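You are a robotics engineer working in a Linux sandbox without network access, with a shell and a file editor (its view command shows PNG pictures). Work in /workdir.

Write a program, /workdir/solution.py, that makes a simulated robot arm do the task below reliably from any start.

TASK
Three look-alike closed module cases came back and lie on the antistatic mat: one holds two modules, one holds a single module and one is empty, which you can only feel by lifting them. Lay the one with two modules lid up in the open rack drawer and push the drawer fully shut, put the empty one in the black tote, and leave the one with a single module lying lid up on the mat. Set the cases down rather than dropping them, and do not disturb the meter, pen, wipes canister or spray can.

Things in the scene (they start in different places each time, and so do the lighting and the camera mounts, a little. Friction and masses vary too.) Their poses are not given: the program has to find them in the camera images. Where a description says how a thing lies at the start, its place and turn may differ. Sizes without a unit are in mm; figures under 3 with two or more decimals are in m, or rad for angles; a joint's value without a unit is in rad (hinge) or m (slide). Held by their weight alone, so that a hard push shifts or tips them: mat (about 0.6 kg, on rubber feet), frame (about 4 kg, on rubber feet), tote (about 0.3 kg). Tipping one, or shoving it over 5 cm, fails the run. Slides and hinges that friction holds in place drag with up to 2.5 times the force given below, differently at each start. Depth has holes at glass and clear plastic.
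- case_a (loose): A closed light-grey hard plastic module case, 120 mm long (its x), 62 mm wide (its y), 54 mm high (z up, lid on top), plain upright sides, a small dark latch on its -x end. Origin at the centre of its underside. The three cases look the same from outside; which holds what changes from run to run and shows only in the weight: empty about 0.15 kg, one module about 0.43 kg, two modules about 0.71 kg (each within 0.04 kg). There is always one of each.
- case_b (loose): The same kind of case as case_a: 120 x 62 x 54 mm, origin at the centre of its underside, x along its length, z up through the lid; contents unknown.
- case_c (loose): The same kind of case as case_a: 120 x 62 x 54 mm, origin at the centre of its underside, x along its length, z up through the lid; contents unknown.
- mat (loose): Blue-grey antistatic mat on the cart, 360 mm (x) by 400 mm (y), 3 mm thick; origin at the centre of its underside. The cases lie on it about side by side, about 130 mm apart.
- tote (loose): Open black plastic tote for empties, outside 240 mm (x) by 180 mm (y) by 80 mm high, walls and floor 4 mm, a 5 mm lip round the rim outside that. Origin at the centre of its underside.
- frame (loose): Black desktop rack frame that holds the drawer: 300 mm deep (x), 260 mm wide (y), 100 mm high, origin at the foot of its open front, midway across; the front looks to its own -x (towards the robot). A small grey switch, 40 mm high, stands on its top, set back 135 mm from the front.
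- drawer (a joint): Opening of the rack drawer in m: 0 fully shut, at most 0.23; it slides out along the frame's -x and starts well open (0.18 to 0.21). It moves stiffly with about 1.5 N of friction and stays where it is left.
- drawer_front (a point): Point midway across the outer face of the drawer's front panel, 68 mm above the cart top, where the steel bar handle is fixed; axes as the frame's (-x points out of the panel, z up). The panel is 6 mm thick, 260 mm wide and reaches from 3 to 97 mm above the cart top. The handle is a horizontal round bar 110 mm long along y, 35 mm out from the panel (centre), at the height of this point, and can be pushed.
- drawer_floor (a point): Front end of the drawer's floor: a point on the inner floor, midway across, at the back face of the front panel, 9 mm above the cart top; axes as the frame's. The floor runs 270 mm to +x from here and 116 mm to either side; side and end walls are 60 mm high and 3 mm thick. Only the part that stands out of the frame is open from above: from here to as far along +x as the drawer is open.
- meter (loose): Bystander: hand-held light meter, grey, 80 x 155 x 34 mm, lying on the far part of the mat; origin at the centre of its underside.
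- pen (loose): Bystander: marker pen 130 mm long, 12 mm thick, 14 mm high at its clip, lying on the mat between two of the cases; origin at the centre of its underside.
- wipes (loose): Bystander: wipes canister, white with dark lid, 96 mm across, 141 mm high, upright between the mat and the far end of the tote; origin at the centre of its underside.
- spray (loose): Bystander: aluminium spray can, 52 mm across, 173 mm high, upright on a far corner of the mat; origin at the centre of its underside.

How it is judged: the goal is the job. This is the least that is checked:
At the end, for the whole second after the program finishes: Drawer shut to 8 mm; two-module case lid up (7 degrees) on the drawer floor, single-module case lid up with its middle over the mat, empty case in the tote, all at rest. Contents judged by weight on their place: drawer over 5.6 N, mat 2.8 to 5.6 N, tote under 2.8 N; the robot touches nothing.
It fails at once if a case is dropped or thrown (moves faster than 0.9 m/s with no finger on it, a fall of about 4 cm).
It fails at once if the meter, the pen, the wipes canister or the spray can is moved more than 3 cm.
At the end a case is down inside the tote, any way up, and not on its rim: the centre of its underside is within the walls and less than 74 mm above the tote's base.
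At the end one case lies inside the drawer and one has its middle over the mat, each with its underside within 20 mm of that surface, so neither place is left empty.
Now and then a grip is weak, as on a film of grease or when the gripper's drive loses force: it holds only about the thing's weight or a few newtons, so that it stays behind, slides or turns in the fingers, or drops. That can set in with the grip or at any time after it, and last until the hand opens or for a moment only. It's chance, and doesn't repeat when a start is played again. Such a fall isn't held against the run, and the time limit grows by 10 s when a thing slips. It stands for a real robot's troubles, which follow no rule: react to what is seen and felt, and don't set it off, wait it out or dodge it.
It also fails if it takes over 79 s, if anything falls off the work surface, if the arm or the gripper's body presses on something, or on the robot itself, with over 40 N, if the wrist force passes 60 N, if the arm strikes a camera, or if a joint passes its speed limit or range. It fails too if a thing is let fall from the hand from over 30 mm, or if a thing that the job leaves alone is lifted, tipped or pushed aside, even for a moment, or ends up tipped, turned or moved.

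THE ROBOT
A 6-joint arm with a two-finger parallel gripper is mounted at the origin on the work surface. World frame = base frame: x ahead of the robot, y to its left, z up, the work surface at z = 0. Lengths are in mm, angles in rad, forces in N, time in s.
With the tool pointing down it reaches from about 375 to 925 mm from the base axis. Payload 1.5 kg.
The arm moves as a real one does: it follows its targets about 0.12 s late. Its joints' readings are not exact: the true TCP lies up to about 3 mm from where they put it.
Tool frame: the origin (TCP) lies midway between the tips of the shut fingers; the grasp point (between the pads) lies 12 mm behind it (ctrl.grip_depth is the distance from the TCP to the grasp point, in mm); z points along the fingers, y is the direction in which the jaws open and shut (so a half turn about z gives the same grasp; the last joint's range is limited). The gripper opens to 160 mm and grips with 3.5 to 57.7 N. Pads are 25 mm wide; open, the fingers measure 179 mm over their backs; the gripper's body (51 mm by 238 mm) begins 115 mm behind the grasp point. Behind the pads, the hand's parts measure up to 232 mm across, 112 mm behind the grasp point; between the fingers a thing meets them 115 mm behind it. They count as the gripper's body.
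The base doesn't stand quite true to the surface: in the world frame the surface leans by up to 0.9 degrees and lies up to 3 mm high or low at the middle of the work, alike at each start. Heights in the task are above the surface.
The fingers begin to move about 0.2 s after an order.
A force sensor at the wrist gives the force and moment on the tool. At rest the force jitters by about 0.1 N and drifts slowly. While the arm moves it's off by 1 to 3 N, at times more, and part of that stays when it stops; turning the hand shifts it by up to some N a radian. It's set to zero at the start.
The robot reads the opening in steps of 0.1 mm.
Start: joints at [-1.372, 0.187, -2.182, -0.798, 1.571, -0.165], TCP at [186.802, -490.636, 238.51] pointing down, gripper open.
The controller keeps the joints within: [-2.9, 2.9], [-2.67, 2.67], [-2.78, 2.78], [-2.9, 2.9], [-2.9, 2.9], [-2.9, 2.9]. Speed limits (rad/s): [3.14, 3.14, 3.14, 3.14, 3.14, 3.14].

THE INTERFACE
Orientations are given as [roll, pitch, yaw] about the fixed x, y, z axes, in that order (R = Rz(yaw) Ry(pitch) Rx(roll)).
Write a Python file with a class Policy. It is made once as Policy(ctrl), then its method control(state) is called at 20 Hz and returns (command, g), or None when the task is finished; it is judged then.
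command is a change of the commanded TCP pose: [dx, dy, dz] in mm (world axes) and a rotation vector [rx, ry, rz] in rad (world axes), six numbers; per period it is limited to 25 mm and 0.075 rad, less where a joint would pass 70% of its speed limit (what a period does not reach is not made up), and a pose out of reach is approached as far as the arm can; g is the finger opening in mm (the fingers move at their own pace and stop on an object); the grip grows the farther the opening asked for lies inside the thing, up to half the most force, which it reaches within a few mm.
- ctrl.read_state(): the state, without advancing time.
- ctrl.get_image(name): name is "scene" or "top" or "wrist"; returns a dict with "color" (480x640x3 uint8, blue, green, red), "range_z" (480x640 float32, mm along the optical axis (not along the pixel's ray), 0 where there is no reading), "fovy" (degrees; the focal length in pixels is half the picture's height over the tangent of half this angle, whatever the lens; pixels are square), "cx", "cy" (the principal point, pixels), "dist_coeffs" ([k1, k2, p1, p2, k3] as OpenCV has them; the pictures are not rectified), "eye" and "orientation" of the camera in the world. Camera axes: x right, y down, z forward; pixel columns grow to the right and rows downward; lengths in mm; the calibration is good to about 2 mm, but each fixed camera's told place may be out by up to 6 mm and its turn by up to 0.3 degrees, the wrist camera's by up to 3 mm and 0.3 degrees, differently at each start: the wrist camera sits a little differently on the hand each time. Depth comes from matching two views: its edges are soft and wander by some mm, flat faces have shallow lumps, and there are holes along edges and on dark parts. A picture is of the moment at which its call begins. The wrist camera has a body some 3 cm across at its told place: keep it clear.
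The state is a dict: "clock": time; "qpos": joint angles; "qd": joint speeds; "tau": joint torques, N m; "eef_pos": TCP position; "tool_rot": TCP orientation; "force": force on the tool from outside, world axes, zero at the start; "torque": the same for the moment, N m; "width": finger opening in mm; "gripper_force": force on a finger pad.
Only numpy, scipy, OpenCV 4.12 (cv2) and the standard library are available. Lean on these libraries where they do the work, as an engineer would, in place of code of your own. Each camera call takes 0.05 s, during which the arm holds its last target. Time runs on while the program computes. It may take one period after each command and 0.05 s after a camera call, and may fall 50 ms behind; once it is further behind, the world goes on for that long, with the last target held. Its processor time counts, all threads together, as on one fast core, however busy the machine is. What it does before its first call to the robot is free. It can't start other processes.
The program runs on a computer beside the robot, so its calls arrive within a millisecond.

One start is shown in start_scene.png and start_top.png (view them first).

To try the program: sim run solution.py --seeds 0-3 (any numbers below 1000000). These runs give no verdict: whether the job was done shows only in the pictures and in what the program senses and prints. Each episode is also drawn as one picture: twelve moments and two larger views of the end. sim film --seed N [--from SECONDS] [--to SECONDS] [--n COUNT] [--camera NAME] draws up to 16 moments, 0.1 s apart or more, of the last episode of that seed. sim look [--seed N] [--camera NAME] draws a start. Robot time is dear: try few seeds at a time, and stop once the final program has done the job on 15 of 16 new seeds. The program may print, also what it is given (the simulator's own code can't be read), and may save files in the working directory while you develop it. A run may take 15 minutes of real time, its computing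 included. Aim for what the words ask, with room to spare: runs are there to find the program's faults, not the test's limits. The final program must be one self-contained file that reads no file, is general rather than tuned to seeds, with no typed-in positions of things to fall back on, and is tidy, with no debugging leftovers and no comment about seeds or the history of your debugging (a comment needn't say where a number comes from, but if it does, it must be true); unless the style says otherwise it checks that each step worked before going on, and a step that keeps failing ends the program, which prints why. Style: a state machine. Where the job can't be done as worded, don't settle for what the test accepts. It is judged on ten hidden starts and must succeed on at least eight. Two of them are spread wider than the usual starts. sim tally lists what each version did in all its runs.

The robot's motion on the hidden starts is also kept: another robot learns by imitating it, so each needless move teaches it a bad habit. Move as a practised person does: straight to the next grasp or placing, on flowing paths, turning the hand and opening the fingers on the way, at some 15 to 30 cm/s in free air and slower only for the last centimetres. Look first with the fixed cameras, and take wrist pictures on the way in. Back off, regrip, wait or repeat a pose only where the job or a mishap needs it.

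View /workdir/start_scene.png

View /workdir/start_top.png

```bash
cd /workdir; ls -la; sim --help; sim run --help; sim look --help; sim film --help; nproc; python3 -c "import numpy,scipy,cv2;print(numpy.__version__,scipy.__version__,cv2.__version__)"; python3 -c "import matplotlib"
```

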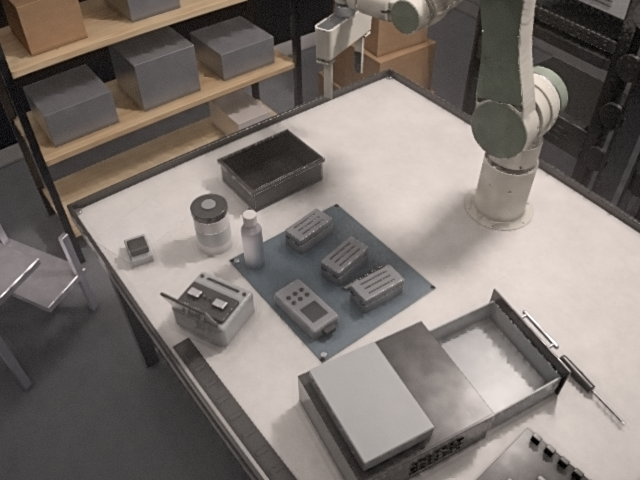

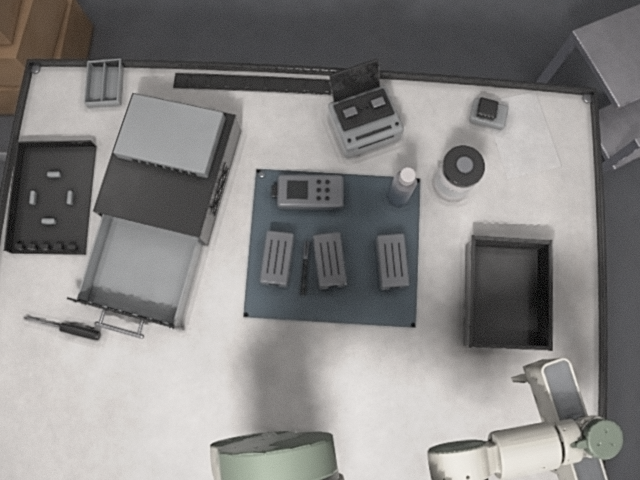

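```text
total 828
drwxr-xr-x  3 agent agent   4096 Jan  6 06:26 .
drwxr-xr-x 23 root  root    4096 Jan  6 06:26 ..
drwxr-xr-x  2 agent agent   4096 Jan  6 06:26 pics
-rw-r--r--  1 agent agent 429831 Jan  1  1970 start_scene.png
-rw-r--r--  1 agent agent 404900 Jan  1  1970 start_top.png
usage: sim [-h] {run,look,film,tally} ...

positional arguments:
  {run,look,film,tally}

options:
  -h, --help            show this help message and exit
usage: sim run [-h] [--seeds SEEDS] [--film] program

positional arguments:
  program

options:
  -h, --help     show this help message and exit
  --seeds SEEDS
  --film
usage: sim look [-h] [--seed SEED] [--camera CAMERA]

options:
  -h, --help       show this help message and exit
  --seed SEED
  --camera CAMERA
usage: sim film [-h] [--seed SEED] [--from START] [--to STOP] [--n N]
                [--camera CAMERA]

options:
  -h, --help       show this help message and exit
  --seed SEED
  --from START
  --to STOP
  --n N
  --camera CAMERA
4
2.3.5 1.16.1 4.12.0
Traceback (most recent call last):
  File "<string>", line 1, in <module>
    import matplotlib
ModuleNotFoundError: No module named 'matplotlib'
```

```bash
cd /workdir; mkdir -p data; cat > probe.py <<'E'
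import numpy as np, pickle, os, time
class Policy:
    def __init__(s, ctrl):
        s.c=ctrl
    def control(s, st):
        d={n:s.c.get_image(n) for n in ("top","scene","wrist")}
        d['top2']=s.c.get_image('top')
        d['state']=st
        k=len(os.listdir('/workdir/data'))
        pickle.dump(d,open(f'/workdir/data/s{k}.pkl','wb'))
        print(k, st, [a for a in dir(s.c) if a[0]!='_'])
        for n in ("top","scene","wrist"): print(n,{a:b for a,b in d[n].items() if a not in('color','range_z')})
        return None
E
time sim run probe.py --seeds 0; ls data pics; sim tally
```

```text
seed 0: ran (1.5 s)
  peaks (forces smoothed over 0.04 s; joint_speed as a share of its limit): {'wrist_N': 0.04, 'joint_speed': 0.0}
  printed:
    0 {'clock': 0.0, 'qpos': array([-1.37216157,  0.18701594, -2.1815793 , -0.79182882,  1.57088994,
           -0.16520503]), 'qd': array([ 0.00054016, -0.00049502, -0.00072146, -0.00033273, -0.00080524,
           -0.00011305]), 'tau': array([-1.65740793e-01, -3.40394134e+01,  2.17738740e+01, -5.01906462e+00,
           -2.07442768e-02,  1.59334472e-03]), 'eef_pos': array([ 186.51719981, -488.99502377,  237.25949954]), 'tool_rot': array([-3.14051849,  0.00587341, -1.20695367]), 'force': array([0., 0., 0.]), 'torque': array([-7.85358480e-05, -1.10502447e-03,  6.68440795e-04]), 'gripper_force': 0.0, 'width': 160.00799999999998} ['MotionError', 'get_image', 'grip_depth', 'read_state']
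    top {'fovy': 43.76845124254907, 'cx': 324.9052853904681, 'cy': 237.25226569051475, 'dist_coeffs': array([-0.16767218,  0.        ,  0.        ,  0.        ,  0.        ]), 'eye': array([ 287.31394491, -103.67244769, 1365.52296784]), 'orientation': array([-2.94192312,  0.00517054, -1.57807847])}
    scene {'fovy': 43.86776729329179, 'cx': 326.3376051756094, 'cy': 252.32880879296087, 'dist_coeffs': array([-0.12952961,  0.        ,  0.        ,  0.        ,  0.        ]), 'eye': array([1159.67032124,  678.22221332, 1144.23234311]), 'orientation': array([-2.40440061, -0.01072674,  2.46317712])}
    wrist {'fovy': 60.74965623227428, 'cx': 318.3330018462344, 'cy': 237.4387746700229, 'dist_coeffs': array([-0.0589635,  0.       ,  0.       ,  0.       ,  0.       ]), 'eye': array([ 224.43929401, -552.98841391,  435.99191298]), 'orientation': array([ 2.90683768e+00,  1.51794385e-03, -2.77767728e+00])}
1 run
data:
s0.pkl

pics:
version 1, probe.py: 1 runs, on seeds 0; peak wrist force 0 N, highest fall 0 mm, largest shift of a thing to be left alone 0 mm
The program as it stands hasn't run.

real	0m6.620s
user	0m0.030s
sys	0m0.007s
```

```bash
cd /workdir; sim run probe.py --seeds 1-11 | grep -A0 "^seed"; ls data pics
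cat > v.py <<'E'
import pickle,cv2,numpy as np
D=[pickle.load(open(f'data/s{k}.pkl','rb')) for k in range(12)]
for n in ('top','scene'):
    cv2.imwrite(f'pics/all_{n}.png',np.vstack([np.hstack([D[r*3+c][n]['color'] for c in range(3)]) for r in range(4)]))
for d in D: print(d['top']['eye'],d['top']['orientation'],d['scene']['eye'],d['top']['fovy'],d['top']['dist_coeffs'][0])
E
python3 v.py
```

View /workdir/pics/all_top.png

```text
seed 1: ran (1.5 s)
--
seed 2: ran (1.5 s)
--
seed 3: ran (1.5 s)
--
seed 4: ran (1.5 s)
--
seed 5: ran (1.5 s)
--
seed 6: ran (1.5 s)
--
seed 7: ran (1.5 s)
--
seed 8: ran (1.5 s)
--
seed 9: ran (1.5 s)
--
seed 10: ran (1.5 s)
--
seed 11: ran (1.5 s)
data:
s0.pkl
s1.pkl
s10.pkl
s11.pkl
s2.pkl
s3.pkl
s4.pkl
s5.pkl
s6.pkl
s7.pkl
s8.pkl
s9.pkl

pics:
[ 287.31394491 -103.67244769 1365.52296784] [-2.94192312  0.00517054 -1.57807847] [1159.67032124  678.22221332 1144.23234311] 43.76845124254907 -0.16767217568626744
[ 281.19629879  -76.31130805 1392.05529227] [-2.93858542 -0.01830838 -1.55648668] [1179.00065688  684.46861133 1130.07064445] 43.76845124254907 -0.16767217568626744
[ 294.22467213  -93.11502808 1392.87993654] [-2.96480177  0.01066283 -1.54770106] [1178.22258778  669.02015286 1131.24698303] 43.76845124254907 -0.16767217568626744
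[ 269.77523385  -93.23275799 1386.62141195] [-2.93543141  0.01571177 -1.60922553] [1162.5233532   657.05072922 1105.72794502] 43.76845124254907 -0.16767217568626744
[ 270.82611138 -106.35676565 1389.92925568] [-2.93326537e+00  2.57486603e-03 -1.48944405e+00] [1175.79436347  694.10481578 1131.04167074] 43.76845124254907 -0.16767217568626744
[ 266.59635605 -102.5588923  1370.5736084 ] [-2.92936506e+00 -6.28577031e-04 -1.46889385e+00] [1153.9799272   661.28741852 1105.08023657] 43.76845124254907 -0.16767217568626744
[ 306.90529086 -107.34621073 1380.06050973] [-2.95554213e+00  2.32653259e-03 -1.55821153e+00] [1161.34440463  672.4707655  1136.73965329] 43.76845124254907 -0.16767217568626744
[ 301.7344246   -84.74318655 1382.59992931] [-2.9562726  -0.01997075 -1.54820714] [1193.03790775  677.68719395 1104.9199733 ] 43.76845124254907 -0.16767217568626744
[ 279.74231265  -81.33360679 1377.77340204] [-2.94518169 -0.00740527 -1.5868199 ] [1166.02394159  666.10661589 1130.03921888] 43.76845124254907 -0.16767217568626744
[ 306.5660247  -103.01503254 1396.90079858] [-2.97633322 -0.0030453  -1.54677533] [1162.85185702  683.22828737 1128.3838253 ] 43.76845124254907 -0.16767217568626744
[ 276.72050923 -101.44183501 1397.13522989] [-2.94254006  0.00714973 -1.51557403] [1154.42999877  694.73516367 1129.36168969] 43.76845124254907 -0.16767217568626744
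[ 280.1338776   -93.95797668 1391.32498676] [-2.93460746  0.0110095  -1.61506739] [1167.25807463  685.42218371 1117.00621641] 43.76845124254907 -0.16767217568626744
```

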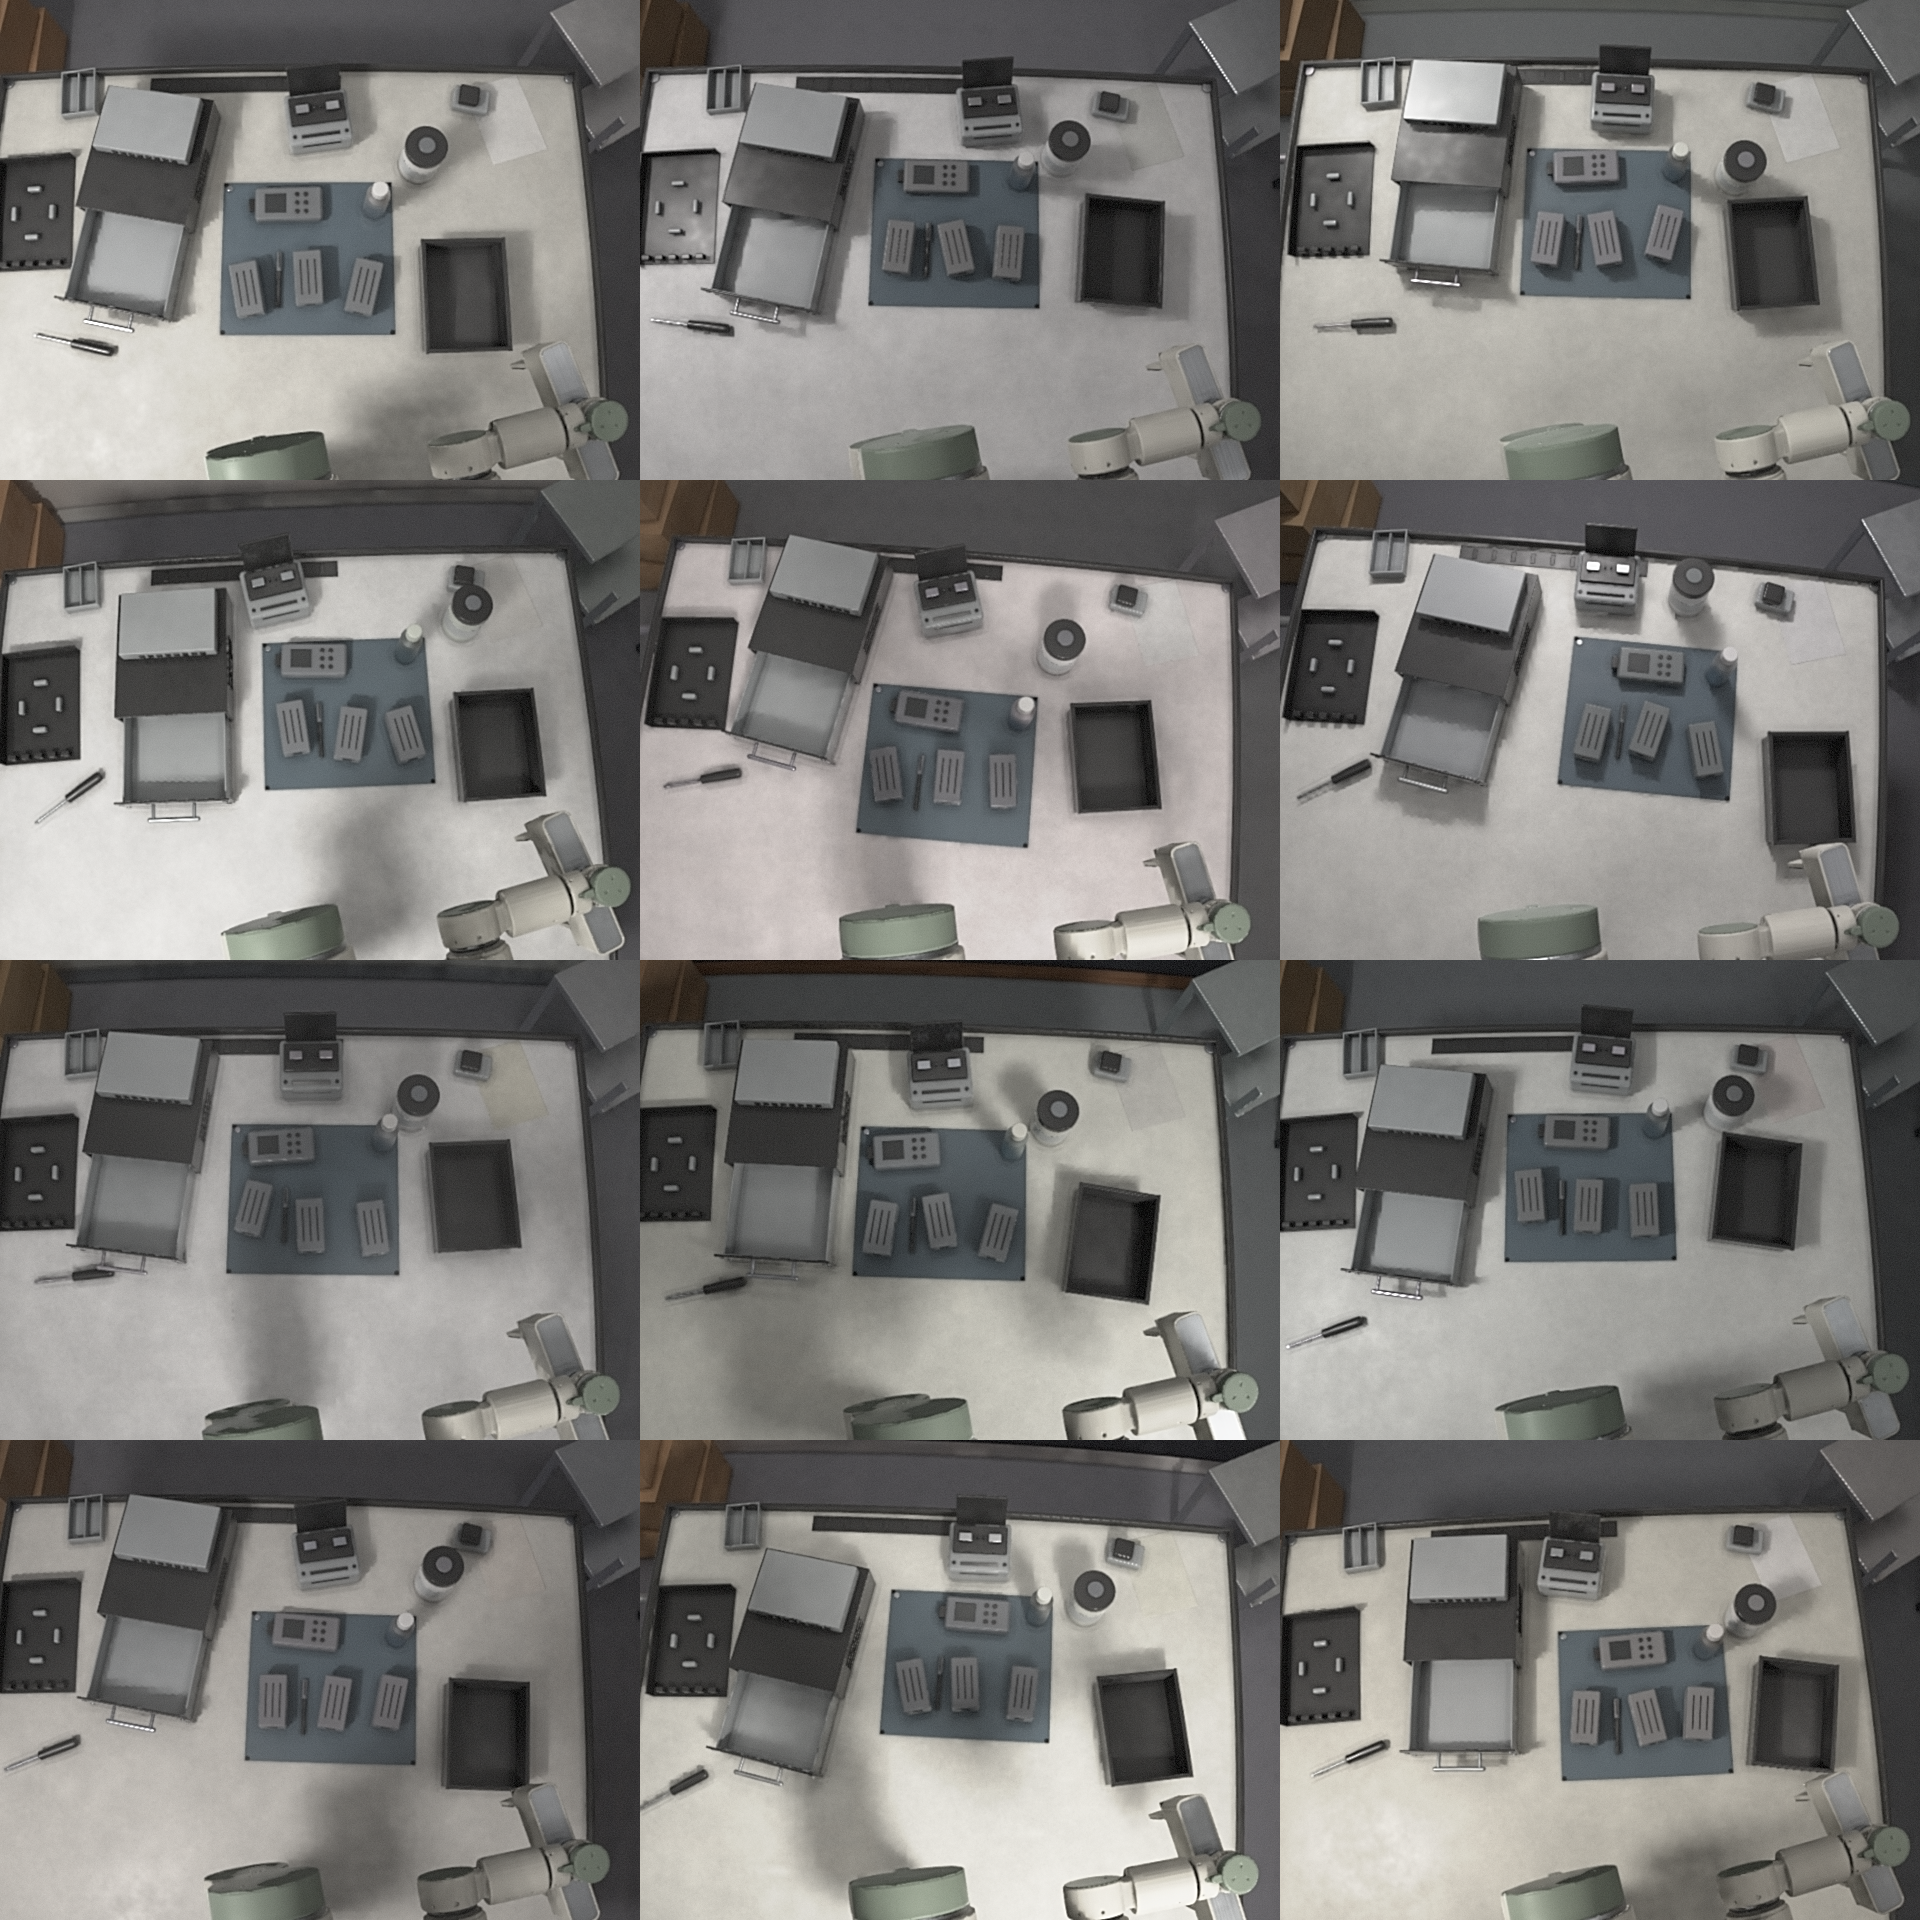

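```bash
cd /workdir; cat > v.py <<'E'
import pickle,cv2,numpy as np
from scipy.spatial.transform import Rotation as R
def cloud(im):
    h,w=im['range_z'].shape; f=h/2/np.tan(np.radians(im['fovy'])/2)
    K=np.array([[f,0,im['cx']],[0,f,im['cy']],[0,0,1]])
    uv=np.stack(np.meshgrid(np.arange(w),np.arange(h)),-1).reshape(-1,1,2).astype(np.float32)
    n=cv2.undistortPoints(uv,K,im['dist_coeffs']).reshape(h,w,2)
    z=im['range_z']; P=np.dstack([n*z[...,None],z])
    return P@R.from_euler('xyz',im['orientation']).as_matrix().T+im['eye'], z>0
if __name__=='__main__':
  rows=[]
  for k in (0,5):
    d=pickle.load(open(f'data/s{k}.pkl','rb'))
    r=[]
    for n in ('top','scene','wrist'):
        P,ok=cloud(d[n]); c=cv2.applyColorMap(np.clip((P[...,2]+10)/160*255,0,255).astype(np.uint8),cv2.COLORMAP_TURBO); c[~ok]=0
        r.append(c)
    rows.append(np.hstack(r)); rows.append(np.hstack([d[n]['color'] for n in ('top','scene','wrist')]))
  cv2.imwrite('pics/h.png',np.vstack(rows))
E
python3 v.py
```

View /workdir/pics/h.png

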